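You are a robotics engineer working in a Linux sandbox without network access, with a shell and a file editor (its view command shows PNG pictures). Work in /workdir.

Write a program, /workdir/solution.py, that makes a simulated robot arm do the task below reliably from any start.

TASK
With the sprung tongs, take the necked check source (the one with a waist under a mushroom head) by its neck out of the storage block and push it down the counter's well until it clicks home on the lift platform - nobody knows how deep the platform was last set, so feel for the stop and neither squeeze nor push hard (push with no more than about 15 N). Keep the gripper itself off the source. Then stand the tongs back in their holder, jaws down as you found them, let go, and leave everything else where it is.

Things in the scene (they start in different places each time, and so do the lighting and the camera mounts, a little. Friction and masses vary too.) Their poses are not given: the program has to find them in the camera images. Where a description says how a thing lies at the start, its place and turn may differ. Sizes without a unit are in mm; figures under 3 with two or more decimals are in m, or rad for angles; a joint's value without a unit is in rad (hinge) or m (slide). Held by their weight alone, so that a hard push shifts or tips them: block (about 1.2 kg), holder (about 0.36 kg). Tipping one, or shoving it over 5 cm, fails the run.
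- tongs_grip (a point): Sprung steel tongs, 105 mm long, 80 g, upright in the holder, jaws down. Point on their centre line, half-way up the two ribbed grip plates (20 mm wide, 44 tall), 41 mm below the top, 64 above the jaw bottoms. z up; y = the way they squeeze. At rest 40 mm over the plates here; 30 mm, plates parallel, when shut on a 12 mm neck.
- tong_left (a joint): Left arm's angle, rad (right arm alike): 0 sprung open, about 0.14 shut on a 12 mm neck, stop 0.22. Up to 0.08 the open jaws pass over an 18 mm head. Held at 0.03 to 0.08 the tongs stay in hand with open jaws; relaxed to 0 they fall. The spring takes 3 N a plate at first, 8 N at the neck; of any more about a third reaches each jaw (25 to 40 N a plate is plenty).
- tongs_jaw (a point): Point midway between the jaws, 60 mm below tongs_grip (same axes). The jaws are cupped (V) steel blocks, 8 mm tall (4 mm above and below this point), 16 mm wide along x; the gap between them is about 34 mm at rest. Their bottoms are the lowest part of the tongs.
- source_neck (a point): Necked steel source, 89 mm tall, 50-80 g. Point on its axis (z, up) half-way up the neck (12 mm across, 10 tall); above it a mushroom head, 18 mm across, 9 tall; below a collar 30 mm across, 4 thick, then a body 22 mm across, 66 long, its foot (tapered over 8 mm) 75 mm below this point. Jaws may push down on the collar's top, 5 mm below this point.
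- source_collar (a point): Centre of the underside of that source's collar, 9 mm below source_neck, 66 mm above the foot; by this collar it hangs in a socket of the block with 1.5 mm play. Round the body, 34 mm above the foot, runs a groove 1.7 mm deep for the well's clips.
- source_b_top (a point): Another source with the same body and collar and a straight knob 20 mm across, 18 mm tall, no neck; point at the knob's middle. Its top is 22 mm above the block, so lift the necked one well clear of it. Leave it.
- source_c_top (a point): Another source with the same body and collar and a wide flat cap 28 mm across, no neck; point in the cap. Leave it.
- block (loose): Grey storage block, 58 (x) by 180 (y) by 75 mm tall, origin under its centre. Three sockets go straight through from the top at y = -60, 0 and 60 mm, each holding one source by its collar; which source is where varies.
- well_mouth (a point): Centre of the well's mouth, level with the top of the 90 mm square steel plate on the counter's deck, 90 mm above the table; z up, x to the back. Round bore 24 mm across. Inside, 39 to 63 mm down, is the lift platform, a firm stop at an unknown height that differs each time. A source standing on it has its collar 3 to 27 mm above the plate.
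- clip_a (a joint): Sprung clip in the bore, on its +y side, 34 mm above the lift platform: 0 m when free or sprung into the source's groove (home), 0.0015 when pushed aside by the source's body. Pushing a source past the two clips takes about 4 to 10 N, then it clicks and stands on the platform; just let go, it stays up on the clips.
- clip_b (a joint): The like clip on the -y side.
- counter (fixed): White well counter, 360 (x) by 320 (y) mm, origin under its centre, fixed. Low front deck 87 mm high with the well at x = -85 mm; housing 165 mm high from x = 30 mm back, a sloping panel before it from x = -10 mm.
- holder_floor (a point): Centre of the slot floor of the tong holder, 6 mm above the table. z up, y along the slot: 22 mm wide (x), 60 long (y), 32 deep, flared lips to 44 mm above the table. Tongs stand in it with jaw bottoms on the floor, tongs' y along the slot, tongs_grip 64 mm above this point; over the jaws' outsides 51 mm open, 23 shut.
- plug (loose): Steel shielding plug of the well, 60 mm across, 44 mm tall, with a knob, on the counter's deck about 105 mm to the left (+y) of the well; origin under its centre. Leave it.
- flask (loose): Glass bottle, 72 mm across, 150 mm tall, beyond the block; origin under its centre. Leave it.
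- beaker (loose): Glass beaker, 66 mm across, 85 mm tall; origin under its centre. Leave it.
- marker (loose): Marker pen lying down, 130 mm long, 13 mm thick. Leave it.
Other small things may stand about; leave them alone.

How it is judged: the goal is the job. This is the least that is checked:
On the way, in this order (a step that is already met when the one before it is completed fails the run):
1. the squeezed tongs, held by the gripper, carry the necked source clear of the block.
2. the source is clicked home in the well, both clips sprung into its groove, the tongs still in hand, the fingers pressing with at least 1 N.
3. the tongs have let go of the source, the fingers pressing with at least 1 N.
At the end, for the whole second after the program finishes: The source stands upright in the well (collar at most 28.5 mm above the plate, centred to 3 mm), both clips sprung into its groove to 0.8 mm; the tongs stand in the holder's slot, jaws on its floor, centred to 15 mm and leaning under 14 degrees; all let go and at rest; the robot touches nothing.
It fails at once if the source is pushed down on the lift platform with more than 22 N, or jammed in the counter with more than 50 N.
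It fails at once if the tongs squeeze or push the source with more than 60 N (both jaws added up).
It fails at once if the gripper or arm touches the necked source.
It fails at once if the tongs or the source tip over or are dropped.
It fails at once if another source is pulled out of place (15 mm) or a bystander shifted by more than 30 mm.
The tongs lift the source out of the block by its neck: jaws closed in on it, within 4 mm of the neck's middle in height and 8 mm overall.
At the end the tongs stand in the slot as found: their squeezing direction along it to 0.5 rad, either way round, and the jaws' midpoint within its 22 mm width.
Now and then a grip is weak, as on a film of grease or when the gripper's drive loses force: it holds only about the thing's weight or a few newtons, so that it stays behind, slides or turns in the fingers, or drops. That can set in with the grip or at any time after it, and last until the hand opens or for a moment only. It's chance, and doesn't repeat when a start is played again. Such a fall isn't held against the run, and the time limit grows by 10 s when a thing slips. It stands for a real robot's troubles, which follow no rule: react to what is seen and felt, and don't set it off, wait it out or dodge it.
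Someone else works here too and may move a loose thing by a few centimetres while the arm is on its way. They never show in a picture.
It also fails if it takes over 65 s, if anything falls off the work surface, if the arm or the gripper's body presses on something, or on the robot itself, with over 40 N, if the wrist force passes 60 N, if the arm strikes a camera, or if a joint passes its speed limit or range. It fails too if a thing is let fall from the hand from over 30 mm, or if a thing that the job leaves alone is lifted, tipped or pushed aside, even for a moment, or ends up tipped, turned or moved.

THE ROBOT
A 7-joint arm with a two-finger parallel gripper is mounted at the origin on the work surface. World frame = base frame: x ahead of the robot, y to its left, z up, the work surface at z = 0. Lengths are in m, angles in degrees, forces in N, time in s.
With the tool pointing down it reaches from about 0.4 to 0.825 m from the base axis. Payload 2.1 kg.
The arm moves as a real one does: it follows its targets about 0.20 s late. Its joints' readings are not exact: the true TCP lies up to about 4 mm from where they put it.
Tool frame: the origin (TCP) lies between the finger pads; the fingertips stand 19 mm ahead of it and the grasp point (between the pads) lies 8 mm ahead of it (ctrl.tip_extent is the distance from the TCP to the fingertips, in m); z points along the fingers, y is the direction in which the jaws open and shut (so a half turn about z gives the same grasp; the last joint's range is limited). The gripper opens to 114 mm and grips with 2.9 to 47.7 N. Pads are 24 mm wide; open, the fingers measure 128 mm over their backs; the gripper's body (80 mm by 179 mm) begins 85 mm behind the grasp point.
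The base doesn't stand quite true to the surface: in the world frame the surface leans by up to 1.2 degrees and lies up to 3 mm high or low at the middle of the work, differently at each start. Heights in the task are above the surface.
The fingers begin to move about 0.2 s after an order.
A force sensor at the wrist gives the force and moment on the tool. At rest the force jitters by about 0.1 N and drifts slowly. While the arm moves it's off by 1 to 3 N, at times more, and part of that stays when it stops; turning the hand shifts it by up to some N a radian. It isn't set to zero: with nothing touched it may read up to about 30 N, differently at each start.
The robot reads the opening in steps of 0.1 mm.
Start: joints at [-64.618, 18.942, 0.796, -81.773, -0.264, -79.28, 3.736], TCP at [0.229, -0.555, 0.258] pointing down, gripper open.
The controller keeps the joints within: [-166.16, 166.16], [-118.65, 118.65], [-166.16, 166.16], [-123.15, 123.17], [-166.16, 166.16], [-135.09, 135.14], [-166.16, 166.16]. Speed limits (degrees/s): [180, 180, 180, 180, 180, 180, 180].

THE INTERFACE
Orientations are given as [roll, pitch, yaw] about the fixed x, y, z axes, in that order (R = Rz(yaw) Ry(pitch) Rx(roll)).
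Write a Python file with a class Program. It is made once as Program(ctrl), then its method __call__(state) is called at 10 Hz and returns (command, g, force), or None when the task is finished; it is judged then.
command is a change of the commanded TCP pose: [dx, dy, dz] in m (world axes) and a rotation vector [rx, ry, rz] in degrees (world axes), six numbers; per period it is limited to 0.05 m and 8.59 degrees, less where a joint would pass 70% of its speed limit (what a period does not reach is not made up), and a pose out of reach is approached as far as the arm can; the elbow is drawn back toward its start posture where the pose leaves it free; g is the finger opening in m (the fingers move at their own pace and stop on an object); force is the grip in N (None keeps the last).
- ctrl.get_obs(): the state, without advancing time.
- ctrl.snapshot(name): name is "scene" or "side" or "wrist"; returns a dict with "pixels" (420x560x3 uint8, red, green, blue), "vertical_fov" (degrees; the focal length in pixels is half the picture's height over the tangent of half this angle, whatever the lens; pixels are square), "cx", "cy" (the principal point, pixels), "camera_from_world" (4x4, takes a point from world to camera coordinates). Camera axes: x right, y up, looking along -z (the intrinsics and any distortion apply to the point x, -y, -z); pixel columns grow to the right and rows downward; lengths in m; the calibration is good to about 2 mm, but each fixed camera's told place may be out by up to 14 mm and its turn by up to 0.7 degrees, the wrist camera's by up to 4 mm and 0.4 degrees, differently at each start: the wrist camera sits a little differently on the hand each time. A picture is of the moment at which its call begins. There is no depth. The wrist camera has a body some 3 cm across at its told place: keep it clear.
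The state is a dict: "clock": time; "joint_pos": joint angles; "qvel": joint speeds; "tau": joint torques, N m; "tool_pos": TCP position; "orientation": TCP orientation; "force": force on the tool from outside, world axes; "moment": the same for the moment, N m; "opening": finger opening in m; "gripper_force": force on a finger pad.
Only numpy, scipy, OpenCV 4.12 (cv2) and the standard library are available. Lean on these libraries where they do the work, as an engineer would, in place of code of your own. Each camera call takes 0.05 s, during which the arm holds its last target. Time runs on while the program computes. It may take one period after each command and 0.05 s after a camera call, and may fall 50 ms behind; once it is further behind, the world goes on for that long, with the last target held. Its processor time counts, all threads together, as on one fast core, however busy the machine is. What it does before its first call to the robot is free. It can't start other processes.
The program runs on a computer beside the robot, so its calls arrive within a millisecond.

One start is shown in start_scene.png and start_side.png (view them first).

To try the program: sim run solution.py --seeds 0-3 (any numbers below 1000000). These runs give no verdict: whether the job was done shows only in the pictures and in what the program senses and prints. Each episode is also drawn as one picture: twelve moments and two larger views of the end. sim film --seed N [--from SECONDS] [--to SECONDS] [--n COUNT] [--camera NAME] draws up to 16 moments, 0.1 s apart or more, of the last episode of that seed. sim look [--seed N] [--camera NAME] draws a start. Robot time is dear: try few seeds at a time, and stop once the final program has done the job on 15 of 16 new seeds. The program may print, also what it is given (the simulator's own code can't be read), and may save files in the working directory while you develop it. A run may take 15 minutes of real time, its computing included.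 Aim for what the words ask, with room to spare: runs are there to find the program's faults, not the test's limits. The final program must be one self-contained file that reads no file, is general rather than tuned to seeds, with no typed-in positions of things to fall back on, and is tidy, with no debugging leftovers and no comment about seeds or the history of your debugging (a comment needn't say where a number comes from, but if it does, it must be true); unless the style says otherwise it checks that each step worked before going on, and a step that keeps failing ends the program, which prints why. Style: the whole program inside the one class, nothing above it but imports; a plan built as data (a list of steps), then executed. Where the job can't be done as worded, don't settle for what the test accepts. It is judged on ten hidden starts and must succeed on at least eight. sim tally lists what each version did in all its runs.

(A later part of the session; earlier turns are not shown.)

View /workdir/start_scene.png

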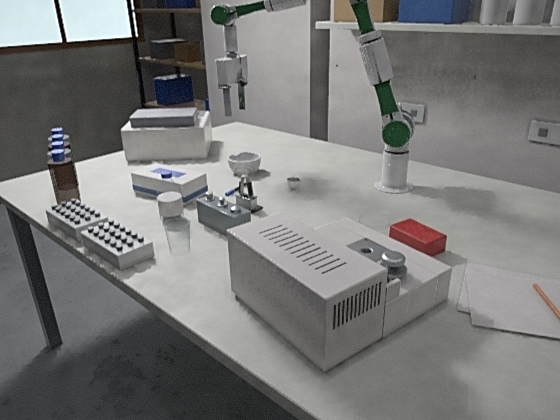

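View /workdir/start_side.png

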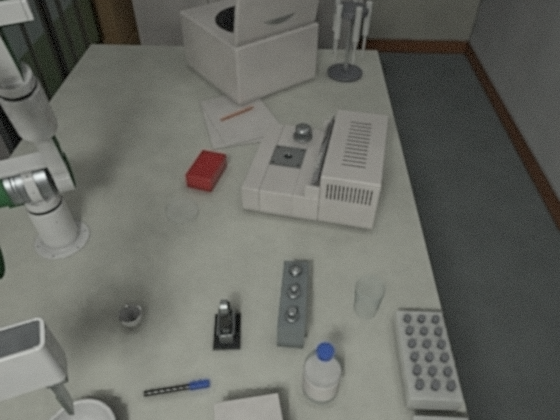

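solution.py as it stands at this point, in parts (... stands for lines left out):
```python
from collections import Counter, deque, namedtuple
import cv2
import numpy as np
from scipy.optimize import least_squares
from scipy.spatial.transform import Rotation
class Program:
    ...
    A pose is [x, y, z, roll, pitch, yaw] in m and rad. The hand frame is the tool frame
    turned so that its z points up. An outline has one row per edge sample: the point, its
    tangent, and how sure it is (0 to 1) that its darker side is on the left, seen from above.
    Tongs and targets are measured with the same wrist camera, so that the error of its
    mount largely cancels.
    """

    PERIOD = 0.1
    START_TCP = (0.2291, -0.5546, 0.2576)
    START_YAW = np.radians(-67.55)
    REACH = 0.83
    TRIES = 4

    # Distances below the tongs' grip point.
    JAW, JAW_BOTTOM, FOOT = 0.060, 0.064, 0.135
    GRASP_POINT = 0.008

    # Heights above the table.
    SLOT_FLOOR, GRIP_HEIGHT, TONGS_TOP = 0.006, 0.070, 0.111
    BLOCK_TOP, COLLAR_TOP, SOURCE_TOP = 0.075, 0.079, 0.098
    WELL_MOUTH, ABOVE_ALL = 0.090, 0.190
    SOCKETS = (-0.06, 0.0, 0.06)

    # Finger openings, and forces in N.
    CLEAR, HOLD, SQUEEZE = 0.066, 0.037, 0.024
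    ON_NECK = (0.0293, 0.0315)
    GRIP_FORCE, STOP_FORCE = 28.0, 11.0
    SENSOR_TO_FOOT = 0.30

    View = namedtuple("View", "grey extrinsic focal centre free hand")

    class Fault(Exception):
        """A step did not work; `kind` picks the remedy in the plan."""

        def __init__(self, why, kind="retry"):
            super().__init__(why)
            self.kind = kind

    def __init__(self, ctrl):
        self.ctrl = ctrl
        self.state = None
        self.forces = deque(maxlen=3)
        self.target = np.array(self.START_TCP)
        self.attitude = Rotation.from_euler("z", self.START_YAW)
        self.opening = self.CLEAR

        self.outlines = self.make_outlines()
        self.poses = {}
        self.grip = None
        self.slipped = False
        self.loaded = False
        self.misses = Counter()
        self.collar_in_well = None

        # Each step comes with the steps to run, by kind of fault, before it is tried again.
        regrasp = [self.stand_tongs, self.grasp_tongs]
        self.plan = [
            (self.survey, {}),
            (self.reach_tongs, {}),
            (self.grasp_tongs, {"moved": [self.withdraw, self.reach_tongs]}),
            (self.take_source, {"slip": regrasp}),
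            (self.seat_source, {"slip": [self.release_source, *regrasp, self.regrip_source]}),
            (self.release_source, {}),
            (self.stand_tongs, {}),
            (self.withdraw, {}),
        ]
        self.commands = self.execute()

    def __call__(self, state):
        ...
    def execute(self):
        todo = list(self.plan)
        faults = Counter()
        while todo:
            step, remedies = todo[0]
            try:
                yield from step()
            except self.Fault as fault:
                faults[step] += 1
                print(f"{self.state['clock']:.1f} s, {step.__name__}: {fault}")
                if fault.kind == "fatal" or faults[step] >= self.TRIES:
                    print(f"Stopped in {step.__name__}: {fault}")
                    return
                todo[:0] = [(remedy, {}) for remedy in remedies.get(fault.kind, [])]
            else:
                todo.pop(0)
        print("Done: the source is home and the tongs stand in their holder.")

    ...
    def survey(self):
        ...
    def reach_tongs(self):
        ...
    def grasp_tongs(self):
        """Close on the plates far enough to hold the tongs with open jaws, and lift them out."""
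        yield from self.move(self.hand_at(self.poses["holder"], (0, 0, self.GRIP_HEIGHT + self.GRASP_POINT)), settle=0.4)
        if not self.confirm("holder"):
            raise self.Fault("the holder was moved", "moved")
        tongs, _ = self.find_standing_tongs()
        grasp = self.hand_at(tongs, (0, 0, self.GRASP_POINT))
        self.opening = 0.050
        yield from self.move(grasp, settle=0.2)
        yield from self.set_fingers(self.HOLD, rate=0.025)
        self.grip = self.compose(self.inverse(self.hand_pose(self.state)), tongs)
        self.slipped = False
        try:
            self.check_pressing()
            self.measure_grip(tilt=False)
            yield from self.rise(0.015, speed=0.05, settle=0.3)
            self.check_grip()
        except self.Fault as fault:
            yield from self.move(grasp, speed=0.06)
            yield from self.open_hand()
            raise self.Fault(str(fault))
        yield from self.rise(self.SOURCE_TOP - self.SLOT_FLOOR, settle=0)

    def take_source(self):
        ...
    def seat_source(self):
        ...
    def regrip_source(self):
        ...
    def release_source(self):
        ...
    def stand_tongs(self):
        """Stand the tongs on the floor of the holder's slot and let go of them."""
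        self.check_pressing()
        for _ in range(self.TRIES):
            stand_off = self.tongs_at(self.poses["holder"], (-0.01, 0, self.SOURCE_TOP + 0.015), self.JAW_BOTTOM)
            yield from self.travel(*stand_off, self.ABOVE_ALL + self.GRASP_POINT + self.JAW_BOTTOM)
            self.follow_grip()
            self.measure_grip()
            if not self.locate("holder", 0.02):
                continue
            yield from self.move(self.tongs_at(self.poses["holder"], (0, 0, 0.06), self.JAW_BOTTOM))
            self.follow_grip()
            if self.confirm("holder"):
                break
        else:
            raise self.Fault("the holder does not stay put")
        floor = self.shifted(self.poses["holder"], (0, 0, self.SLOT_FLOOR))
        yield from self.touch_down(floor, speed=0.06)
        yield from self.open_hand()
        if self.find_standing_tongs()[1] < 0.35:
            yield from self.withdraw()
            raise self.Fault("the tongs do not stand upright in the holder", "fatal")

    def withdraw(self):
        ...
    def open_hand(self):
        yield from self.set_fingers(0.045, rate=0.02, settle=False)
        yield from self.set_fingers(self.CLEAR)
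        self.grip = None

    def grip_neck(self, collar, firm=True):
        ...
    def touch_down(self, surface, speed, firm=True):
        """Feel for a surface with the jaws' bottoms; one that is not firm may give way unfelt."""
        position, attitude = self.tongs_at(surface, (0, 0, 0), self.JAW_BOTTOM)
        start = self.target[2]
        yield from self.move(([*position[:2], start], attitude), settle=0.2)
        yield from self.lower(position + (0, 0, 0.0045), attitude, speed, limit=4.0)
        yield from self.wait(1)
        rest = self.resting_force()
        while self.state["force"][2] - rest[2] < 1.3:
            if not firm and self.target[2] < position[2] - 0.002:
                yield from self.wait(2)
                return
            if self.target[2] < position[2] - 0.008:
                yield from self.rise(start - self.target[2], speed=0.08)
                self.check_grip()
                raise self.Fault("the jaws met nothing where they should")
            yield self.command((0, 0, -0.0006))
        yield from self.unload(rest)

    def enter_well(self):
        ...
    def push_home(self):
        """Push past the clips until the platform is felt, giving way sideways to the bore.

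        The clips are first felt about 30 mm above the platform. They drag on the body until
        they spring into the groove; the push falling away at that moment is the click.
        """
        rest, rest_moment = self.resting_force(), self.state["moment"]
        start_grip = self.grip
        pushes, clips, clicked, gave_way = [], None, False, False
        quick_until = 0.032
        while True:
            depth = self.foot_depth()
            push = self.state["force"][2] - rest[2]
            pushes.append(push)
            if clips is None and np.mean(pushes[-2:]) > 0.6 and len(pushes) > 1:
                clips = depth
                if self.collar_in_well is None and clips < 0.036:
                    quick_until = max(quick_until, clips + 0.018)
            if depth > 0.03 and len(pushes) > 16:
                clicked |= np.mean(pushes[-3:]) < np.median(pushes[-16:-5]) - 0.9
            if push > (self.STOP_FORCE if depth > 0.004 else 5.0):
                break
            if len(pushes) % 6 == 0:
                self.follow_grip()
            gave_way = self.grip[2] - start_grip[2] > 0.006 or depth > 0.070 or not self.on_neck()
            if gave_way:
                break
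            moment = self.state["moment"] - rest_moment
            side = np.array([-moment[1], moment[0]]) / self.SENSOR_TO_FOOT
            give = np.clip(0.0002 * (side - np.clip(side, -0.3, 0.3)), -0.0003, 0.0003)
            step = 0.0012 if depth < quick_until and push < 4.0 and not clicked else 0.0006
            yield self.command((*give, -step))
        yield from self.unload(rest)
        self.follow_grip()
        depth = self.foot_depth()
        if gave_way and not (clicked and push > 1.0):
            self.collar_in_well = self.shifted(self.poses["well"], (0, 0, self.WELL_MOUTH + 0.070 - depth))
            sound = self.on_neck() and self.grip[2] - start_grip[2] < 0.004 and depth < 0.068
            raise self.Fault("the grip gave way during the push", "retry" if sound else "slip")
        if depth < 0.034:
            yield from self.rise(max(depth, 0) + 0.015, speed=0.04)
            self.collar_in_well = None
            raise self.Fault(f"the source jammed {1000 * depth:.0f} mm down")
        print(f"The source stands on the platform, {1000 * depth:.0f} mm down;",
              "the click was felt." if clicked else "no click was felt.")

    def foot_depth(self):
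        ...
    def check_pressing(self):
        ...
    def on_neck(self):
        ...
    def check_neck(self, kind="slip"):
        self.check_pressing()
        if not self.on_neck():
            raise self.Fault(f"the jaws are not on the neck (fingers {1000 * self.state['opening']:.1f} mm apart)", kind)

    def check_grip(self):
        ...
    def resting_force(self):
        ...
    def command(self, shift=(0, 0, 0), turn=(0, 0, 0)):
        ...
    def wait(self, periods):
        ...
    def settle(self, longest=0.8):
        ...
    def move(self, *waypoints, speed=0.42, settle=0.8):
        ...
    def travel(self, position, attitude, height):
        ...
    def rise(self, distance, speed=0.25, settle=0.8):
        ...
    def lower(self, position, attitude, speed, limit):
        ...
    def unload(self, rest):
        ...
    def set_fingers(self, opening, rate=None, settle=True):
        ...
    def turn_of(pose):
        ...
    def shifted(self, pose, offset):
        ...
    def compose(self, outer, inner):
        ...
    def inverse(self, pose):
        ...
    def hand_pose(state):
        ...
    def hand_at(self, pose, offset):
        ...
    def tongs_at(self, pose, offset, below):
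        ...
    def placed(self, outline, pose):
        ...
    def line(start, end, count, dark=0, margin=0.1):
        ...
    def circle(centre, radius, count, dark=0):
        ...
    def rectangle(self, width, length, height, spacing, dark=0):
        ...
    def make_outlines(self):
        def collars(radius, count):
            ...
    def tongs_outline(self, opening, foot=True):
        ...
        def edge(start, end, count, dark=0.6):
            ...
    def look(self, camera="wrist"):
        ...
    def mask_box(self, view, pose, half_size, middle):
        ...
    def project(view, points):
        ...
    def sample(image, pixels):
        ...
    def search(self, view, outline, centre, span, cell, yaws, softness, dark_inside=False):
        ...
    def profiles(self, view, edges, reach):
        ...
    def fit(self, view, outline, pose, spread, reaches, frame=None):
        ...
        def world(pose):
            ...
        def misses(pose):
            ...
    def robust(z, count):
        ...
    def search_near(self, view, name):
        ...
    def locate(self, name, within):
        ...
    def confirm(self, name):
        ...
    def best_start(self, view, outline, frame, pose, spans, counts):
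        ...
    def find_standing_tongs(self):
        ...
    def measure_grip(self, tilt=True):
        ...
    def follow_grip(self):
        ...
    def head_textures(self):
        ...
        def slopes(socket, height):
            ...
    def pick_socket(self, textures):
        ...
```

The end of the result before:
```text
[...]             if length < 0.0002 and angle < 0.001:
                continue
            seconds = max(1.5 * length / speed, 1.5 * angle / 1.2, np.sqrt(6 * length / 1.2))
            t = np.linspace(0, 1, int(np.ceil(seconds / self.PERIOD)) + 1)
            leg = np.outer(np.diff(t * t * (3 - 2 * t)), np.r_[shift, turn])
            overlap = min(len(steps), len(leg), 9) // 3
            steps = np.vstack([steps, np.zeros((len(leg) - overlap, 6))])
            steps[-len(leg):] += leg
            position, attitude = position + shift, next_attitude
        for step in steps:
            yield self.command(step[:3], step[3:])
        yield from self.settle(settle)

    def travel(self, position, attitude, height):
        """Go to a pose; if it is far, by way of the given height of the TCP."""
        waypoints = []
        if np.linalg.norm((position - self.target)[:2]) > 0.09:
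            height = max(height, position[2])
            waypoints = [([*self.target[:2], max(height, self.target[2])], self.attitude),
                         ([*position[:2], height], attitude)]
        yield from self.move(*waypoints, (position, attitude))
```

```bash
cd /workdir; python3 - <<'E'
s=open('solution.py').read()
def rep(a,b):
    global s
    assert s.count(a)==1,(a,s.count(a)); s=s.replace(a,b)
rep('''(self.take_source, {"slip": regrasp}),''','''(self.take_source, {"slip": regrasp, "lost": [self.open_hand, self.reach_tongs, self.grasp_tongs]}),''')
rep('''                if fault.kind == "fatal" or faults[step] >= self.TRIES:''','''                hopeless = fault.kind == "lost" and "lost" not in remedies
                if hopeless or faults[step] >= self.TRIES:''')
rep('''todo[:0] = [(remedy, {}) for remedy in remedies.get(fault.kind, [])]''','''todo[:0] = [(remedy, dict(self.plan).get(remedy, {})) for remedy in remedies.get(fault.kind, [])]''')
s=s.replace('"fatal"','"lost"')
rep('''        """A step did not work; `kind` picks the remedy in the plan."""''','''        """A step did not work; `kind` picks the remedy in the plan. A "lost" thing needs one."""''')
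rep("[1] < 0.35:","[1] < 0.3:")
rep('''        yield from self.set_fingers(self.CLEAR)
        self.grip = None
''','''        yield from self.set_fingers(self.CLEAR)
        self.grip, self.loaded = None, False
''')
rep('''                yield from self.rise(start - self.target[2], speed=0.08)
                self.check_grip()
''','''                height_in_hand = self.grip[2]
                self.follow_grip()
                if self.grip[2] > height_in_hand + 0.003:  # The surface has pushed the tongs up.
                    return
                yield from self.rise(start - self.target[2], speed=0.08)
''')
rep('''        pushes, clips, clicked, gave_way = [], None, False, False
        quick_until = 0.032
''','''        pushes, clicked, gave_way = [], False, False
        before_clips, quick_until = self.collar_in_well is None, 0.032
''')
rep('''            if clips is None and np.mean(pushes[-2:]) > 0.6 and len(pushes) > 1:
                clips = depth
                if self.collar_in_well is None and clips < 0.036:
                    quick_until = max(quick_until, clips + 0.018)
''','''            if before_clips and sum(pushes[-2:]) > 1.2 and depth < 0.036:
                before_clips, quick_until = False, max(quick_until, depth + 0.018)
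''')
rep('''    PERIOD = 0.1
    START_TCP''','''    PERIOD = 0.1
    REACH = 0.83
    TRIES = 4

    # The arm's commanded pose at the start.
    START_TCP''')
rep('''-67.55)
    REACH = 0.83
    TRIES = 4
''','''-67.55)
''')
rep('''    # Finger openings, and forces in N.
    CLEAR, HOLD, SQUEEZE = 0.066, 0.037, 0.024
    ON_NECK = (0.0293, 0.0315)
    GRIP_FORCE, STOP_FORCE = 28.0, 11.0
    SENSOR_TO_FOOT = 0.30
''','''    # Finger openings: clear of the tongs, holding them with open jaws, and shutting them.
    CLEAR, HOLD, SQUEEZE = 0.066, 0.037, 0.024
    ON_NECK = (0.0293, 0.0315)

    # Forces in N, and the lever that turns the wrist's moment into a side force on the source.
    GRIP_FORCE, STOP_FORCE = 28.0, 11.0
    SENSOR_TO_FOOT = 0.30
''')
rep('''        yield from self.move(self.hand_at(self.poses["holder"], (0, 0, self.GRIP_HEIGHT + self.GRASP_POINT)), settle=0.4)
''','''        middle = self.hand_at(self.poses["holder"], (0, 0, self.GRIP_HEIGHT + self.GRASP_POINT))
        yield from self.move(middle, settle=0.4)
''')
rep('''            raise self.Fault(f"the jaws are not on the neck (fingers {1000 * self.state['opening']:.1f} mm apart)", kind)''','''            gap = 1000 * self.state["opening"]
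            raise self.Fault(f"the jaws are not on the neck (fingers {gap:.1f} mm apart)", kind)''')
open('solution.py','w').write(s)
E
awk 'length>120{print FILENAME":"FNR": "length}' solution.py; sed -n '425,$p' solution.py;  (cat solution.py devtail.py; echo "MODE='push'"; cat inj.py) > inj_1.py; sim run inj_1.py --seeds 1
```

```text
solution.py:508: 122
            waypoints = [([*self.target[:2], max(height, self.target[2])], self.attitude),
                         ([*position[:2], height], attitude)]
        yield from self.move(*waypoints, (position, attitude))

    def rise(self, distance, speed=0.25, settle=0.8):
        yield from self.move((self.target + (0, 0, distance), self.attitude), speed=speed, settle=settle)

    def lower(self, position, attitude, speed, limit):
        """Go down to a pose; on meeting anything, go back up and report it."""
        start, rest = self.target.copy(), self.state["force"]
        for command in self.move((position, attitude), speed=1.5 * speed, settle=0.2):
            yield command
            if self.state["force"][2] - rest[2] > limit:
                yield from self.unload(rest)
                yield from self.move((start, attitude), speed=0.1)
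                raise self.Fault("met something on the way down")

    def unload(self, rest):
        """Take the load off a contact: joint friction keeps it up unless the target backs away."""
        level = self.state["tool_pos"][2]
        for tick in range(12):
            push = self.state["force"][2] - rest[2]
            if tick >= 3 and push < 3.0:
                break
            yield self.command((0, 0, level + np.clip(0.0005 * push, 0.0015, 0.004) - self.target[2]))
        yield self.command((0, 0, level + 0.0003 - self.target[2]))

    def set_fingers(self, opening, rate=None, settle=True):
        while rate and abs(opening - self.opening) > rate * self.PERIOD:
            self.opening = min(max(self.opening, self.state["opening"] - 0.008), self.state["opening"] + 0.008)
            self.opening += np.sign(opening - self.opening) * rate * self.PERIOD
            yield self.command()
        self.opening = opening
        yield from self.wait(5 if settle else 2)

    # --------------------------------------------------------------- geometry

    @staticmethod
    def turn_of(pose):
        return Rotation.from_euler("xyz", pose[..., 3:])

    def shifted(self, pose, offset):
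        return np.r_[pose[:3] + self.turn_of(pose).apply(offset), pose[3:]]

    def compose(self, outer, inner):
        return np.r_[self.shifted(outer, inner[:3])[:3], (self.turn_of(outer) * self.turn_of(inner)).as_euler("xyz")]

    def inverse(self, pose):
        back = self.turn_of(pose).inv()
        return np.r_[-back.apply(pose[:3]), back.as_euler("xyz")]

    @staticmethod
    def hand_pose(state):
        tool = Rotation.from_euler("xyz", state["orientation"], degrees=True)
        return np.r_[state["tool_pos"], (tool * Rotation.from_euler("x", np.pi)).as_euler("xyz")]

    def hand_at(self, pose, offset):
        return self.shifted(pose, offset)[:3], Rotation.from_euler("z", pose[5])

    def tongs_at(self, pose, offset, below):
        """The hand's pose that hangs the tongs plumb, with a point of their axis at the given place."""
        attitude = Rotation.from_euler("yz", [-self.grip[4], pose[5]])
        in_hand = self.shifted(self.grip, (0, 0, -below))[:3]
        return self.shifted(pose, offset)[:3] - attitude.apply(in_hand), attitude

    def placed(self, outline, pose):
        matrix = self.turn_of(pose).as_matrix()
        return np.c_[outline[:, :3] @ matrix.T + pose[:3], outline[:, 3:6] @ matrix.T, outline[:, 6]]

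    @staticmethod
    def line(start, end, count, dark=0, margin=0.1):
        start, along = np.array(start), np.subtract(end, start)
        points = start + np.outer(np.linspace(margin, 1 - margin, count), along)
        return np.c_[points, np.tile(np.r_[along / np.linalg.norm(along), dark], (count, 1))]

    @staticmethod
    def circle(centre, radius, count, dark=0):
        angle = np.linspace(0, 2 * np.pi, count, endpoint=False)
        cos, sin, zero = np.cos(angle), np.sin(angle), np.zeros(count)
        return np.c_[np.c_[cos, sin, zero] * radius + centre, -sin, cos, zero, zero + dark]

    def rectangle(self, width, length, height, spacing, dark=0):
        corners = [(sx * width / 2, sy * length / 2, height) for sx, sy in ((1, -1), (1, 1), (-1, 1), (-1, -1))]
        return np.vstack([self.line(corners[i], corners[(i + 1) % 4], round((length, width)[i % 2] / spacing), dark, 0.06)
                          for i in range(4)])

    def make_outlines(self):
        def collars(radius, count):
            return [self.circle((0, y, 0.0775), radius, count) for y in self.SOCKETS]

        # Seen from the hand, the base's front shows its bottom edge and the slot hides most of its back.
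        base = self.rectangle(0.060, 0.0892, self.SLOT_FLOOR, 0.004, dark=1)
        base[base[:, 4] > 0.5, 2] = 0.0
        base = base[(base[:, 4] > -0.5) | (abs(base[:, 1]) > 0.036)]
        screws = [self.circle((x, y, self.WELL_MOUTH), 0.0033, 12, dark=1)
                  for x in (-0.036, 0.036) for y in (-0.036, 0.036)]
        return {
            "holder afar": self.rectangle(0.060, 0.0892, self.SLOT_FLOOR, 0.007, dark=1),
            "block afar": np.vstack([self.rectangle(0.058, 0.180, self.BLOCK_TOP, 0.011), *collars(0.013, 12)]),
            "well afar": np.vstack([self.rectangle(0.09, 0.09, self.WELL_MOUTH, 0.009, dark=1),
                                    self.circle((0, 0, self.WELL_MOUTH), 0.012, 12, dark=1)]),
            "holder": base,
            "block": np.vstack([self.rectangle(0.058, 0.180, self.BLOCK_TOP, 0.005, dark=0.5), *collars(0.015, 16)]),
            "well": np.vstack([*screws, self.circle((0, 0, self.WELL_MOUTH), 0.0123, 24, dark=1)]),
        }

    def tongs_outline(self, opening, foot=True):
        """The edges of the tongs and their load that the wrist camera sees, about the grip point."""
        def edge(start, end, count, dark=0.6):
            return self.line(np.array(start) / 1000, np.array(end) / 1000, count, dark, margin=0.22)

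        bow = [edge((-7.3, 7.4, 41), (-7.3, 0, 41), 3), edge((-7.3, 11.4, 36.2), (-7.3, 7.4, 41), 3),
               edge((-2, 11.4, 36.2), (-7, 11.4, 36.2), 3), edge((7, 7.4, 41), (-7, 7.4, 41), 3, 0)]
        both = [edge((10.5, 11.3, -22), (10.5, 15, -22), 5, 1)]
        left = [edge((10, 15.1, -22), (10, 15.1, -12), 3, 1), edge((-9.1, 15, 22), (-9.1, 12, 22), 5, 1),
                edge((7, 9, 34), (7, 9, -16), 4)]
        right = [edge((-7, 9, 20), (-7, 9, -24), 4), edge((10, 11, -15), (10, 11, -22), 2, 1)]
        if not self.loaded:
            both += [edge((7, 11.2, -64), (7, 11.2, -28), 4), edge((0, 7.6, -56), (7, 3, -56), 4)]
            right += [edge((-7, 3, -64), (0, 7.6, -64), 4)]

        hinge = np.array([0, 0.0105, 0.036])
        swing = np.r_[hinge, np.clip((opening - 0.030) / 0.092, -0.02, 0.14), 0, 0]
        edges = []
        for side, own in ((1, left), (-1, right)):
            arm = self.placed(np.vstack(both + own) - np.r_[hinge, 0, 0, 0, 0], swing)
            edges.append(np.vstack([*bow, arm]) * (1, side, 1, side, 1, side, 1))
        if self.loaded:
            for radius, below in ((0.0147, 0.068), (0.0108, 0.127))[:1 + foot]:
                rim = self.circle((0, 0, -below), radius, 24, 0.6)
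                edges.append(rim[rim[:, 0] > 0.2 * radius])
        return np.vstack(edges)

    # ----------------------------------------------------------------- vision

    def look(self, camera="wrist"):
        """A picture, with a mask of the pixels that the hand and its load leave free."""
        state = self.ctrl.get_obs()
        shot = self.ctrl.snapshot(camera)
        pixels = shot["pixels"]
        grey = cv2.cvtColor(pixels, cv2.COLOR_RGB2GRAY) if camera == "wrist" else pixels.max(axis=2)
        view = self.View(grey.astype(np.float32), np.asarray(shot["camera_from_world"]),
                         len(pixels) / 2 / np.tan(np.radians(shot["vertical_fov"]) / 2),
                         np.array([shot["cx"], shot["cy"]]), np.ones(grey.shape, np.uint8), self.hand_pose(state))
        if camera == "wrist":
            half = state["opening"] / 2
            for side in (1, -1):
                self.mask_box(view, view.hand, (0.014, 0.008, 0.05), (0, side * (half + 0.005), 0.029))
            if self.grip is not None:
                tongs = self.compose(view.hand, self.grip)
                self.mask_box(view, tongs, (0.010, half + 0.004, 0.053), (0, 0, -0.011))
                if self.loaded:
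                    self.mask_box(view, tongs, (0.013, 0.014, 0.036), (0, 0, -0.1))
        return view

    def mask_box(self, view, pose, half_size, middle):
        signs = np.array([(x, y, z) for x in (-1, 1) for y in (-1, 1) for z in (-1, 1)])
        corners = self.project(view, self.turn_of(pose).apply(signs * half_size + middle) + pose[:3])
        cv2.fillConvexPoly(view.free, cv2.convexHull(corners.astype(np.int32)), 0)

    @staticmethod
    def project(view, points):
        local = points @ view.extrinsic[:3, :3].T + view.extrinsic[:3, 3]
        return view.centre + view.focal * local[..., :2] * (1, -1) / -local[..., 2:]

    @staticmethod
    def sample(image, pixels):
        return cv2.remap(image, np.atleast_3d(pixels).astype(np.float32), None, cv2.INTER_LINEAR)

    def search(self, view, outline, centre, span, cell, yaws, softness, dark_inside=False):
        """Match a flat outline over a grid of places and yaws; returns the best pose and its score."""
        height = np.median(outline[:, 2])
        border = int(np.linalg.norm(outline[:, :2], axis=1).max() / cell) + 2
        nx, ny = (2 * round(half / cell) + 1 for half in span)
        axes = [middle + cell * (np.arange(count + 2 * border) - count // 2 - border)
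                for middle, count in zip(centre, (nx, ny))]
        grid = np.stack(np.meshgrid(*axes, [height], indexing="ij"), axis=-1)[:, :, 0]
        pixels = self.project(view, grid)
        plan = self.sample(np.log(cv2.GaussianBlur(view.grey, (0, 0), 0.8) + 20), pixels)
        gx, gy = np.gradient(cv2.GaussianBlur(plan, (0, 0), 0.8))
        size = np.hypot(gx, gy) + 1e-6
        free = cv2.erode(self.sample(view.free, pixels), np.ones((3, 3)))
        strength = size / (size + softness) * free
        darkness = np.clip((np.median(plan) - plan) / 0.15, 0, 1) * free
        dark = []
        for angle in np.arange(24, dtype=np.float32) * np.float32(np.pi / 12):
            aligned = np.maximum(gx * np.cos(angle) + gy * np.sin(angle), 0) / size
            dark.append(cv2.dilate(strength * cv2.pow(aligned, 6), np.ones((2, 2))))
        responses = [[np.maximum(dark[k], dark[k - 12]) for k in range(12)] * 2, dark]

        places = grid[border:-border, border:-border, :2]
        allowed = np.linalg.norm(places, axis=-1) < self.REACH
        best = (None, -1.0)
        for yaw in yaws:
            turned = self.placed(outline, np.array([0, 0, 0, 0, 0, yaw]))
            offsets = np.round(turned[:, :2] / cell).astype(int) + border
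            directions = np.round(np.arctan2(-turned[:, 3], turned[:, 4]) * 12 / np.pi).astype(int)
            score = np.zeros((nx, ny), np.float32)
            for (i, j), direction, signed in zip(offsets, directions, outline[:, 6].astype(int)):
                score += responses[signed][direction % 24][i:i + nx, j:j + ny]
            score *= allowed / len(outline)
            if dark_inside:
                inside = np.round(0.7 * turned[::3, :2] / cell).astype(int) + border
                score *= sum(darkness[i:i + nx, j:j + ny] for i, j in inside) / len(inside)
            if score.max() > best[1]:
                best = np.r_[places.reshape(-1, 2)[score.argmax()], 0, 0, 0, yaw], score.max()
        return best

    def profiles(self, view, edges, reach):
        """Brightness slopes across projected edges: pixels, normals, offsets and slopes."""
        pixels = self.project(view, edges[:, :3])
        along = self.project(view, edges[:, :3] + 1e-4 * edges[:, 3:6]) - pixels
        along /= np.linalg.norm(along, axis=1, keepdims=True)
        normals = along[:, ::-1] * (-1, 1)
        offsets = np.arange(-reach - 0.75, reach + 0.8, 0.25)
        across = pixels[:, None] + offsets[:, None] * normals[:, None]
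        smooth = cv2.GaussianBlur(view.grey, (0, 0), 0.6)
        levels = sum(self.sample(smooth, across + k * along[:, None]) for k in (-0.8, 0, 0.8)) / 3
        slopes = levels[:, 6:] - levels[:, :-6]
        return pixels, normals, offsets[3:-3], np.maximum(slopes, (edges[:, 6:] - 1) * slopes)

    def fit(self, view, outline, pose, spread, reaches, frame=None):
        """Fit an outline to the picture's edges; returns the pose and the share of edges found.

        With a `frame` the pose is relative to it and the hand's mask is ignored.
        """
        def world(pose):
            edges = self.placed(outline, pose)
            return edges if frame is None else self.placed(edges, frame)

        def misses(pose):
            return ((self.project(view, world(pose)[:, :3]) - found) * normals).sum(axis=1)

        prior = pose
        for reach in reaches:
            pixels, normals, offsets, slopes = self.profiles(view, world(pose), reach)
            visible = self.sample(view.free, pixels[None])[0] > 0 if frame is None else np.ones(len(pixels), bool)
            peaks = (slopes * (1 - 0.3 * (offsets / reach) ** 2 * (reach > 2))).argmax(axis=1)
            found = pixels + offsets[peaks, None] * normals
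            weights = visible * np.clip((slopes.max(axis=1) - 2) / 8, 0, 1)
            scale = max(reach / 4, 0.4)
            pose = least_squares(lambda p: np.r_[weights * misses(p), 0.4 * (p - prior) / spread], pose,
                                 loss=lambda z: self.robust(z, len(outline)), f_scale=scale,
                                 x_scale=(1e-3,) * 3 + (1e-2,) * 3, max_nfev=12).x
        agree = (abs(misses(pose)) < 0.8) & (weights > 0.25)
        return pose, agree.sum() / max(visible.sum(), len(outline) / 2)

    @staticmethod
    def robust(z, count):
        """Cauchy loss on the first `count` residuals, plain squares on the priors after them."""
        loss = np.array([np.log1p(z), 1 / (1 + z), 0 * z])
        loss[0, count:], loss[1, count:] = z[count:], 1
        return loss

    def search_near(self, view, name):
        """Search for a thing about its last known pose."""
        old = self.poses[name]
        span = 0.11 if name == "block" else 0.07
        pose, score = self.search(view, self.outlines[name] + (0, 0, old[2], 0, 0, 0, 0), old[:2], (span, span), 0.0015,
                                  old[5] + np.radians(np.arange(-30, 31, 3)), 0.06 if name == "holder" else 0.015)
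        pose[2] = old[2]
        return pose, score

    def locate(self, name, within):
        """Measure a thing's pose with the wrist camera; true if it lay near enough to trust the view."""
        view, old, outline = self.look(), self.poses[name], self.outlines[name]
        rough, score = self.search_near(view, name)
        near = np.linalg.norm((rough - old)[:2]) + 0.05 * abs(rough[5] - old[5]) < within
        pose, share = self.fit(view, outline, rough, (0.01, 0.01, 0.01, 0.004, 0.004, 0.1), (5, 3, 2, 1.5))
        measured = share > 0.4 and abs(pose[2]) < 0.02
        if score < 0.35 or (near and not measured):
            raise self.Fault(f"the {name} is not to be seen")
        self.poses[name] = pose if measured else rough
        return near

    def confirm(self, name):
        """Check from close by that a thing is still where it was measured, and refine its place."""
        view, old = self.look(), self.poses[name]
        if name != "well" and np.linalg.norm((self.search_near(view, name)[0] - old)[:2]) > 0.012:
            return False
        pose, share = self.fit(view, self.outlines[name], old, (0.003, 0.003, 0.0002, 0.002, 0.002, 0.01), (3, 2, 1.5))
        if share < 0.33 or np.linalg.norm((pose - old)[:2]) > 0.003:
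            return False
        self.poses[name] = (pose + old) / 2
        return True

    def best_start(self, view, outline, frame, pose, spans, counts):
        """Try a grid of poses about `pose`; returns the one whose outline lies best on edges."""
        ranges = [np.linspace(-span, span, count) for span, count in zip(spans, counts)]
        poses = pose + np.stack(np.meshgrid(*ranges), axis=-1).reshape(-1, 6)
        turn = self.turn_of(frame).as_matrix()
        matrices = turn @ self.turn_of(poses).as_matrix()
        points = outline[:, :3] @ matrices.transpose(0, 2, 1) + (poses[:, :3] @ turn.T + frame[:3])[:, None]
        pixels = self.project(view, points)
        normals = self.profiles(view, self.placed(self.placed(outline, pose), frame), 1)[1]
        smooth = cv2.GaussianBlur(np.log(view.grey + 20), (0, 0), 0.9)
        gy, gx = (self.sample(slope, pixels) for slope in np.gradient(smooth))
        across = gx * normals[:, 0] + gy * normals[:, 1]
        across = np.maximum(across, (outline[:, 6] - 1) * across)
        along = abs(gx * normals[:, 1] - gy * normals[:, 0])
        return poses[(np.maximum(across - along, 0) / (across + 0.08)).sum(axis=1).argmax()]

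    def find_standing_tongs(self):
        """The pose of the tongs' grip point in the holder, and the share of their edges seen."""
        view, holder = self.look(), self.poses["holder"]
        outline = self.tongs_outline(0.043)
        outline = outline[outline[:, 2] > -0.03] * (1, 1, 1, 1, 1, 1, 0)
        pose = np.array([0, 0, self.GRIP_HEIGHT, 0, 0, 0])
        pose = self.best_start(view, outline, holder, pose, (0.005, 0.007, 0, 0, 0, 0), (21, 29, 1, 1, 1, 1))
        pose, share = self.fit(view, outline, pose, (0.003, 0.003, 1e-5, 0.002, 0.002, 1e-4), (1.5,), holder)
        return self.compose(holder, pose), share

    def measure_grip(self, tilt=True):
        """Refine how the tongs lie in the hand; their height in it is already known."""
        view, outline = self.look(), self.tongs_outline(self.state["opening"])
        if tilt:
            grid = (0.003, 0.003, 0, 0.03, 0.048, 0), (11, 11, 1, 7, 9, 1)
            spread = (0.003, 0.002, 1e-4, 0.01, 0.02, 0.02)
        else:
            grid = (0.003, 0.009, 0, 0, 0, 0), (13, 37, 1, 1, 1, 1)
            spread = (0.003, 0.002, 1e-4, 0.002, 0.001, 0.002)
        start = self.best_start(view, outline, view.hand, self.grip, *grid)
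        pose, share = self.fit(view, outline, start, spread, (1.5, 1.5), view.hand)
        if share > 0.4:
            self.grip = pose

    def follow_grip(self):
        """Look whether the tongs have slid or turned in the fingers, and if so, where to."""
        self.check_pressing()
        view, outline = self.look(), self.tongs_outline(self.state["opening"], foot=False)
        pose, share = self.fit(view, outline, self.grip, (0.003, 0.001, 3e-4, 0.01, 0.03, 0.02), (2, 1.5), view.hand)
        if share < 0.6:
            start = self.best_start(view, outline, view.hand, self.grip,
                                    (0.006, 0, 0.021, 0, 0.24, 0), (11, 1, 29, 1, 25, 1))
            other, better = self.fit(view, outline, start, (0.003, 0.001, 0.002, 0.01, 0.03, 0.02), (2, 1.5), view.hand)
            if better > max(share + 0.15, 0.45):
                pose, share = other, better
        top, jaws = (np.linalg.norm((self.shifted(pose, end) - self.shifted(self.grip, end))[:3])
                     for end in ((0, 0, 0.04), (0, 0, -self.JAW)))
        if share > 0.45 and (top > 0.003 or jaws > 0.005):
            self.grip = pose
            self.slipped = True

    def head_textures(self):
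        """Per socket, how unlike the knob's and how unlike the cap's top it looks.

        The knob's flat top shows only parallel brush marks and the cap's only rays,
        whereas the mushroom head shows rings and a spot of light.
        """
        view, block = self.look(), self.poses["block"]
        x, y = np.mgrid[-0.012:0.0121:0.0005, -0.012:0.0121:0.0005]
        radius = np.hypot(x, y) + 1e-9

        def slopes(socket, height):
            points = np.c_[x.ravel(), y.ravel() + socket, np.full(x.size, height)]
            pixels = self.project(view, self.turn_of(block).apply(points) + block[:3]).reshape(*x.shape, 2)
            return np.array(np.gradient(cv2.GaussianBlur(self.sample(np.log(view.grey + 20), pixels), (0, 0), 1)))

        textures = []
        for socket in self.SOCKETS:
            top = slopes(socket, 0.097)[:, radius < 0.006]
            gx, gy = slopes(socket, 0.089)
            rings = abs(gx * x + gy * y) / radius
            textures.append((np.sqrt(np.linalg.eigvalsh(top @ top.T / top.shape[1])[0]),
                             np.percentile(rings[(radius > 0.005) & (radius < 0.0105)], 65)))
        return np.log(np.array(textures) + 1e-3)

    def pick_socket(self, textures):
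        """The socket that is left when the knob and the cap are given the ones that suit them best."""
        costs = {socket: min(textures[i - 1, 0] + textures[i - 2, 1], textures[i - 2, 0] + textures[i - 1, 1])
                 + 0.6 * self.misses[socket] for i, socket in enumerate(self.SOCKETS)}
        return min(costs, key=costs.get)
seed 1: ran (60.73 s, 0.28 s of it while the program computed)
  peaks (forces smoothed over 0.04 s; joint_speed as a share of its limit): {'wrist_N': 11.02, 'joint_speed': 0.45}
  printed:
    d/run_1799225603874.pkl
    3.0 holder [ 359.2 -307.9    5.4    0.     0.    21.3] moved [-6.8 13.1  1.3] 0.67 0.98
    4.8  confirm holder True [-0.  -0.3 -0.2  0.   0.  -0. ] 0.97
    standing [ 2.8 -1.1] 0.48
    6.3   grip [-0.7  2.4 -7.9  0.2  0.1  0. ] 0.42 op 37.0 F 4.3
    9.4   grip [-1.4  2.3 -7.9  0.6  1.5 -0.3] 0.79 op 37.0 F 4.3
    9.4 block [ 450.8 -190.1    1.4   -0.1    0.1   -7.1] moved [-5.2 13.9  2.9] 0.74 0.64
    socket 0.06 [-39.4 -50.  -54.3 -33.7 -39.  -32. ]
    10.7  confirm block True [-0.9 -0.4 -0.   0.   0.1 -0.2] 0.73
    13.3 touch err [-0.  -0.   1.6]
    18.5   grip [-1.7  2.4 -7.9  0.1  1.9  0.3] 0.89 op 30.1 F 28.0
    18.5 well [569.7 157.2   0.3   0.    0.    9.9] moved [-9.3 16.2 -0.1] 0.88 0.96
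    19.6  confirm well True [0.2 0.2 0.  0.  0.  0.1] 0.94
    INJECT push 24.225
    24.7 s, seat_source: the grip gave way during the push
    29.3   grip [-1.4  2.4 -7.9  0.4  1.4 -0.4] 0.82 op 37.0 F 4.3
    29.3 holder [ 359.2 -307.8    3.8   -0.     0.    21. ] moved [-0.   0.3 -0.2] 0.68 1.00
    30.4  confirm holder True [-0.1 -0.3  0.1 -0.  -0.   0. ] 1.00
    33.2 touch err [-0.4  0.2  1.4]
    standing [ 1.6 -1.1] 0.46
    34.8  confirm holder True [-0.3 -0.5  0.1 -0.  -0.   0.2] 0.97
    standing [ 1.4 -0.8] 0.54
    36.2   grip [ 0.2  1.8 -7.4 -0.1  0.1  0. ] 0.42 op 37.0 F 4.2
    41.0   grip [-0.6  2.4 -7.4  1.   1.9  0.1] 0.68 op 37.0 F 4.2
    43.9 touch err [ 0.1  0.1 -1.8]
    The source stands on the platform, 49 mm down; the click was felt.
    52.9   grip [-0.6  2.2 -7.4  0.7  1.3  0. ] 0.90 op 37.0 F 4.2
    52.9 holder [ 359.4 -307.7    4.3   -0.     0.    21.2] moved [0.4 0.5 0. ] 0.69 1.00
    54.0  confirm holder True [-0.3 -0.4  0.   0.   0.   0. ] 1.00
    57.2 touch err [-0.  -0.1 -0.6]
    standing [ 2.4 -1. ] 0.52
    Done: the source is home and the tongs stand in their holder.
seed 1 drawn, picture: /workdir/pics/film_19_1.png
1 run
```

```bash
cd /workdir; python3 - <<'E'
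s=open('solution.py').read()
def rep(a,b):
    global s
    assert s.count(a)==1,(a,s.count(a)); s=s.replace(a,b)
i=s.index('        while rate and abs'); j=s.index('        self.opening = opening\n        yield from self.wait(5')
s=s[:i]+'''        """Order an opening, at once or gently at `rate` m/s."""
        if rate:
            start = min(max(self.opening, self.state["opening"] - 0.001), max(self.opening, opening))
            periods = int(np.ceil(abs(opening - start) / (rate * self.PERIOD)))
            for self.opening in np.linspace(start, opening, periods + 1)[1:-1]:
                yield self.command()
'''+s[j:]
rep('''            for self.opening in np.linspace(start, opening, periods + 1)[1:-1]:
''','''            for on_the_way in np.linspace(start, opening, periods + 1)[1:-1]:
                self.opening = on_the_way
''')
rep('''        if share > 0.4:
            self.grip = pose''','''        if share > (0.4 if tilt else 0.25):
            self.grip = pose''')
rep('''        return np.vstack([self.line(corners[i], corners[(i + 1) % 4], round((length, width)[i % 2] / spacing), dark, 0.06)
                          for i in range(4)])''','''        counts = [round(side / spacing) for side in (length, width, length, width)]
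        return np.vstack([self.line(corners[i], corners[(i + 1) % 4], counts[i], dark, 0.06) for i in range(4)])''')
rep("def line(start, end, count, dark=0, margin=0.1):","def line(start, end, count, dark, margin):")
rep("def rise(self, distance, speed=0.25,","def rise(self, distance, speed,")
open('solution.py','w').write(s)
E
sim run solution.py --seeds 100-107
```

```text
seed 100: stopped at 7.17 s: the program stopped with an error, or used up its computing time (7.17 s, 0.17 s of it while the program computed)
  peaks (forces smoothed over 0.04 s; joint_speed as a share of its limit): {'wrist_N': 0.98, 'joint_speed': 0.19}
  printed:
    Traceback (most recent call last):
      File "/workdir/solution.py", line 87, in __call__
        return next(self.commands, None)
      File "/workdir/solution.py", line 95, in execute
        yield from step()
      File "/workdir/solution.py", line 159, in grasp_tongs
        yield from self.rise(self.SOURCE_TOP - self.SLOT_FLOOR, settle=0)
                   ~~~~~~~~~^^^^^^^^^^^^^^^^^^^^^^^^^^^^^^^^^^^^^^^^^^^^^
    TypeError: Program.rise() missing 1 required positional argument: 'speed'
seed 101: stopped at 7.15 s: the program stopped with an error, or used up its computing time (7.15 s, 0.15 s of it while the program computed)
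  peaks (forces smoothed over 0.04 s; joint_speed as a share of its limit): {'wrist_N': 1.19, 'joint_speed': 0.19}
  printed:
    Traceback (most recent call last):
      File "/workdir/solution.py", line 87, in __call__
        return next(self.commands, None)
      File "/workdir/solution.py", line 95, in execute
        yield from step()
      File "/workdir/solution.py", line 159, in grasp_tongs
        yield from self.rise(self.SOURCE_TOP - self.SLOT_FLOOR, settle=0)
                   ~~~~~~~~~^^^^^^^^^^^^^^^^^^^^^^^^^^^^^^^^^^^^^^^^^^^^^
    TypeError: Program.rise() missing 1 required positional argument: 'speed'
seed 102: stopped at 7.67 s: the program stopped with an error, or used up its computing time (7.67 s, 0.22 s of it while the program computed)
  peaks (forces smoothed over 0.04 s; joint_speed as a share of its limit): {'wrist_N': 1.02, 'joint_speed': 0.18}
  printed:
    Traceback (most recent call last):
      File "/workdir/solution.py", line 87, in __call__
        return next(self.commands, None)
      File "/workdir/solution.py", line 95, in execute
        yield from step()
      File "/workdir/solution.py", line 159, in grasp_tongs
        yield from self.rise(self.SOURCE_TOP - self.SLOT_FLOOR, settle=0)
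                   ~~~~~~~~~^^^^^^^^^^^^^^^^^^^^^^^^^^^^^^^^^^^^^^^^^^^^^
    TypeError: Program.rise() missing 1 required positional argument: 'speed'
seed 103: stopped at 7.71 s: the program stopped with an error, or used up its computing time (7.71 s, 0.16 s of it while the program computed)
  peaks (forces smoothed over 0.04 s; joint_speed as a share of its limit): {'wrist_N': 1.05, 'joint_speed': 0.18}
  printed:
    Traceback (most recent call last):
      File "/workdir/solution.py", line 87, in __call__
        return next(self.commands, None)
      File "/workdir/solution.py", line 95, in execute
        yield from step()
      File "/workdir/solution.py", line 159, in grasp_tongs
        yield from self.rise(self.SOURCE_TOP - self.SLOT_FLOOR, settle=0)
                   ~~~~~~~~~^^^^^^^^^^^^^^^^^^^^^^^^^^^^^^^^^^^^^^^^^^^^^
    TypeError: Program.rise() missing 1 required positional argument: 'speed'
seed 104: stopped at 7.76 s: the program stopped with an error, or used up its computing time (7.76 s, 0.16 s of it while the program computed)
  peaks (forces smoothed over 0.04 s; joint_speed as a share of its limit): {'wrist_N': 1.0, 'joint_speed': 0.18}
  printed:
    Traceback (most recent call last):
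      File "/workdir/solution.py", line 87, in __call__
        return next(self.commands, None)
      File "/workdir/solution.py", line 95, in execute
        yield from step()
      File "/workdir/solution.py", line 159, in grasp_tongs
        yield from self.rise(self.SOURCE_TOP - self.SLOT_FLOOR, settle=0)
                   ~~~~~~~~~^^^^^^^^^^^^^^^^^^^^^^^^^^^^^^^^^^^^^^^^^^^^^
    TypeError: Program.rise() missing 1 required positional argument: 'speed'
seed 105: stopped at 7.55 s: the program stopped with an error, or used up its computing time (7.55 s, 0.25 s of it while the program computed)
  peaks (forces smoothed over 0.04 s; joint_speed as a share of its limit): {'wrist_N': 1.01, 'joint_speed': 0.17}
  printed:
    Traceback (most recent call last):
      File "/workdir/solution.py", line 87, in __call__
        return next(self.commands, None)
      File "/workdir/solution.py", line 95, in execute
        yield from step()
      File "/workdir/solution.py", line 159, in grasp_tongs
        yield from self.rise(self.SOURCE_TOP - self.SLOT_FLOOR, settle=0)
                   ~~~~~~~~~^^^^^^^^^^^^^^^^^^^^^^^^^^^^^^^^^^^^^^^^^^^^^
    TypeError: Program.rise() missing 1 required positional argument: 'speed'
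seed 106: stopped at 7.12 s: the program stopped with an error, or used up its computing time (7.12 s, 0.12 s of it while the program computed)
  peaks (forces smoothed over 0.04 s; joint_speed as a share of its limit): {'wrist_N': 1.09, 'joint_speed': 0.16}
  printed:
    Traceback (most recent call last):
      File "/workdir/solution.py", line 87, in __call__
        return next(self.commands, None)
      File "/workdir/solution.py", line 95, in execute
        yield from step()
      File "/workdir/solution.py", line 159, in grasp_tongs
        yield from self.rise(self.SOURCE_TOP - self.SLOT_FLOOR, settle=0)
                   ~~~~~~~~~^^^^^^^^^^^^^^^^^^^^^^^^^^^^^^^^^^^^^^^^^^^^^
    TypeError: Program.rise() missing 1 required positional argument: 'speed'
seed 107: stopped at 6.97 s: the program stopped with an error, or used up its computing time (6.97 s, 0.17 s of it while the program computed)
  peaks (forces smoothed over 0.04 s; joint_speed as a share of its limit): {'wrist_N': 1.07, 'joint_speed': 0.22}
  printed:
    Traceback (most recent call last):
      File "/workdir/solution.py", line 87, in __call__
        return next(self.commands, None)
      File "/workdir/solution.py", line 95, in execute
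        yield from step()
      File "/workdir/solution.py", line 159, in grasp_tongs
        yield from self.rise(self.SOURCE_TOP - self.SLOT_FLOOR, settle=0)
                   ~~~~~~~~~^^^^^^^^^^^^^^^^^^^^^^^^^^^^^^^^^^^^^^^^^^^^^
    TypeError: Program.rise() missing 1 required positional argument: 'speed'
seed 100 drawn, picture: /workdir/pics/film_27_100.png
seed 101 drawn, picture: /workdir/pics/film_27_101.png
seed 102 drawn, picture: /workdir/pics/film_27_102.png
seed 103 drawn, picture: /workdir/pics/film_27_103.png
seed 104 drawn, picture: /workdir/pics/film_27_104.png
seed 105 drawn, picture: /workdir/pics/film_27_105.png
seed 106 drawn, picture: /workdir/pics/film_27_106.png
seed 107 drawn, picture: /workdir/pics/film_27_107.png
8 run
```

```bash
cd /workdir; sed -i 's/self.rise(self.SOURCE_TOP - self.SLOT_FLOOR, settle=0)/self.rise(self.SOURCE_TOP - self.SLOT_FLOOR, speed=0.25, settle=0)/' solution.py
cat > chk.py <<'E'
import ast,inspect
from solution import Program
P=Program(None); bad=0
for n in ast.walk(ast.parse(open('solution.py').read())):
    if isinstance(n,ast.Attribute) and getattr(n.value,'id','')=='self' and not hasattr(P,n.attr) and n.attr!='kind': print('attr',n.attr); bad=1
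    if isinstance(n,ast.Call) and isinstance(n.func,ast.Attribute) and getattr(n.func.value,'id','')=='self' and n.func.attr!='Fault' and not any(isinstance(a,ast.Starred) for a in n.args):
        try: inspect.signature(getattr(P,n.func.attr)).bind(*n.args,**{k.arg:0 for k in n.keywords})
        except TypeError as e: print(n.lineno,e); bad=1
raise SystemExit(bad)
E
python3 chk.py && sim run solution.py --seeds 200-203
```

```text
seed 200: ran (40.23 s, 0.23 s of it while the program computed)
  peaks (forces smoothed over 0.04 s; joint_speed as a share of its limit): {'wrist_N': 10.44, 'joint_speed': 0.27}
  printed:
    The source stands on the platform, 54 mm down; the click was felt.
    Done: the source is home and the tongs stand in their holder.
seed 201: ran (40.59 s, 0.24 s of it while the program computed)
  peaks (forces smoothed over 0.04 s; joint_speed as a share of its limit): {'wrist_N': 9.86, 'joint_speed': 0.17}
  printed:
    The source stands on the platform, 57 mm down; the click was felt.
    Done: the source is home and the tongs stand in their holder.
seed 202: ran (41.54 s, 0.24 s of it while the program computed)
  peaks (forces smoothed over 0.04 s; joint_speed as a share of its limit): {'wrist_N': 10.4, 'joint_speed': 0.23}
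  printed:
    The source stands on the platform, 49 mm down; the click was felt.
    Done: the source is home and the tongs stand in their holder.
seed 203: ran (41.68 s, 0.23 s of it while the program computed)
  peaks (forces smoothed over 0.04 s; joint_speed as a share of its limit): {'wrist_N': 11.25, 'joint_speed': 0.32}
  printed:
    The source stands on the platform, 49 mm down; the click was felt.
    Done: the source is home and the tongs stand in their holder.
seed 200 drawn, picture: /workdir/pics/film_31_200.png
seed 201 drawn, picture: /workdir/pics/film_31_201.png
seed 202 drawn, picture: /workdir/pics/film_31_202.png
seed 203 drawn, picture: /workdir/pics/film_31_203.png
4 run
```

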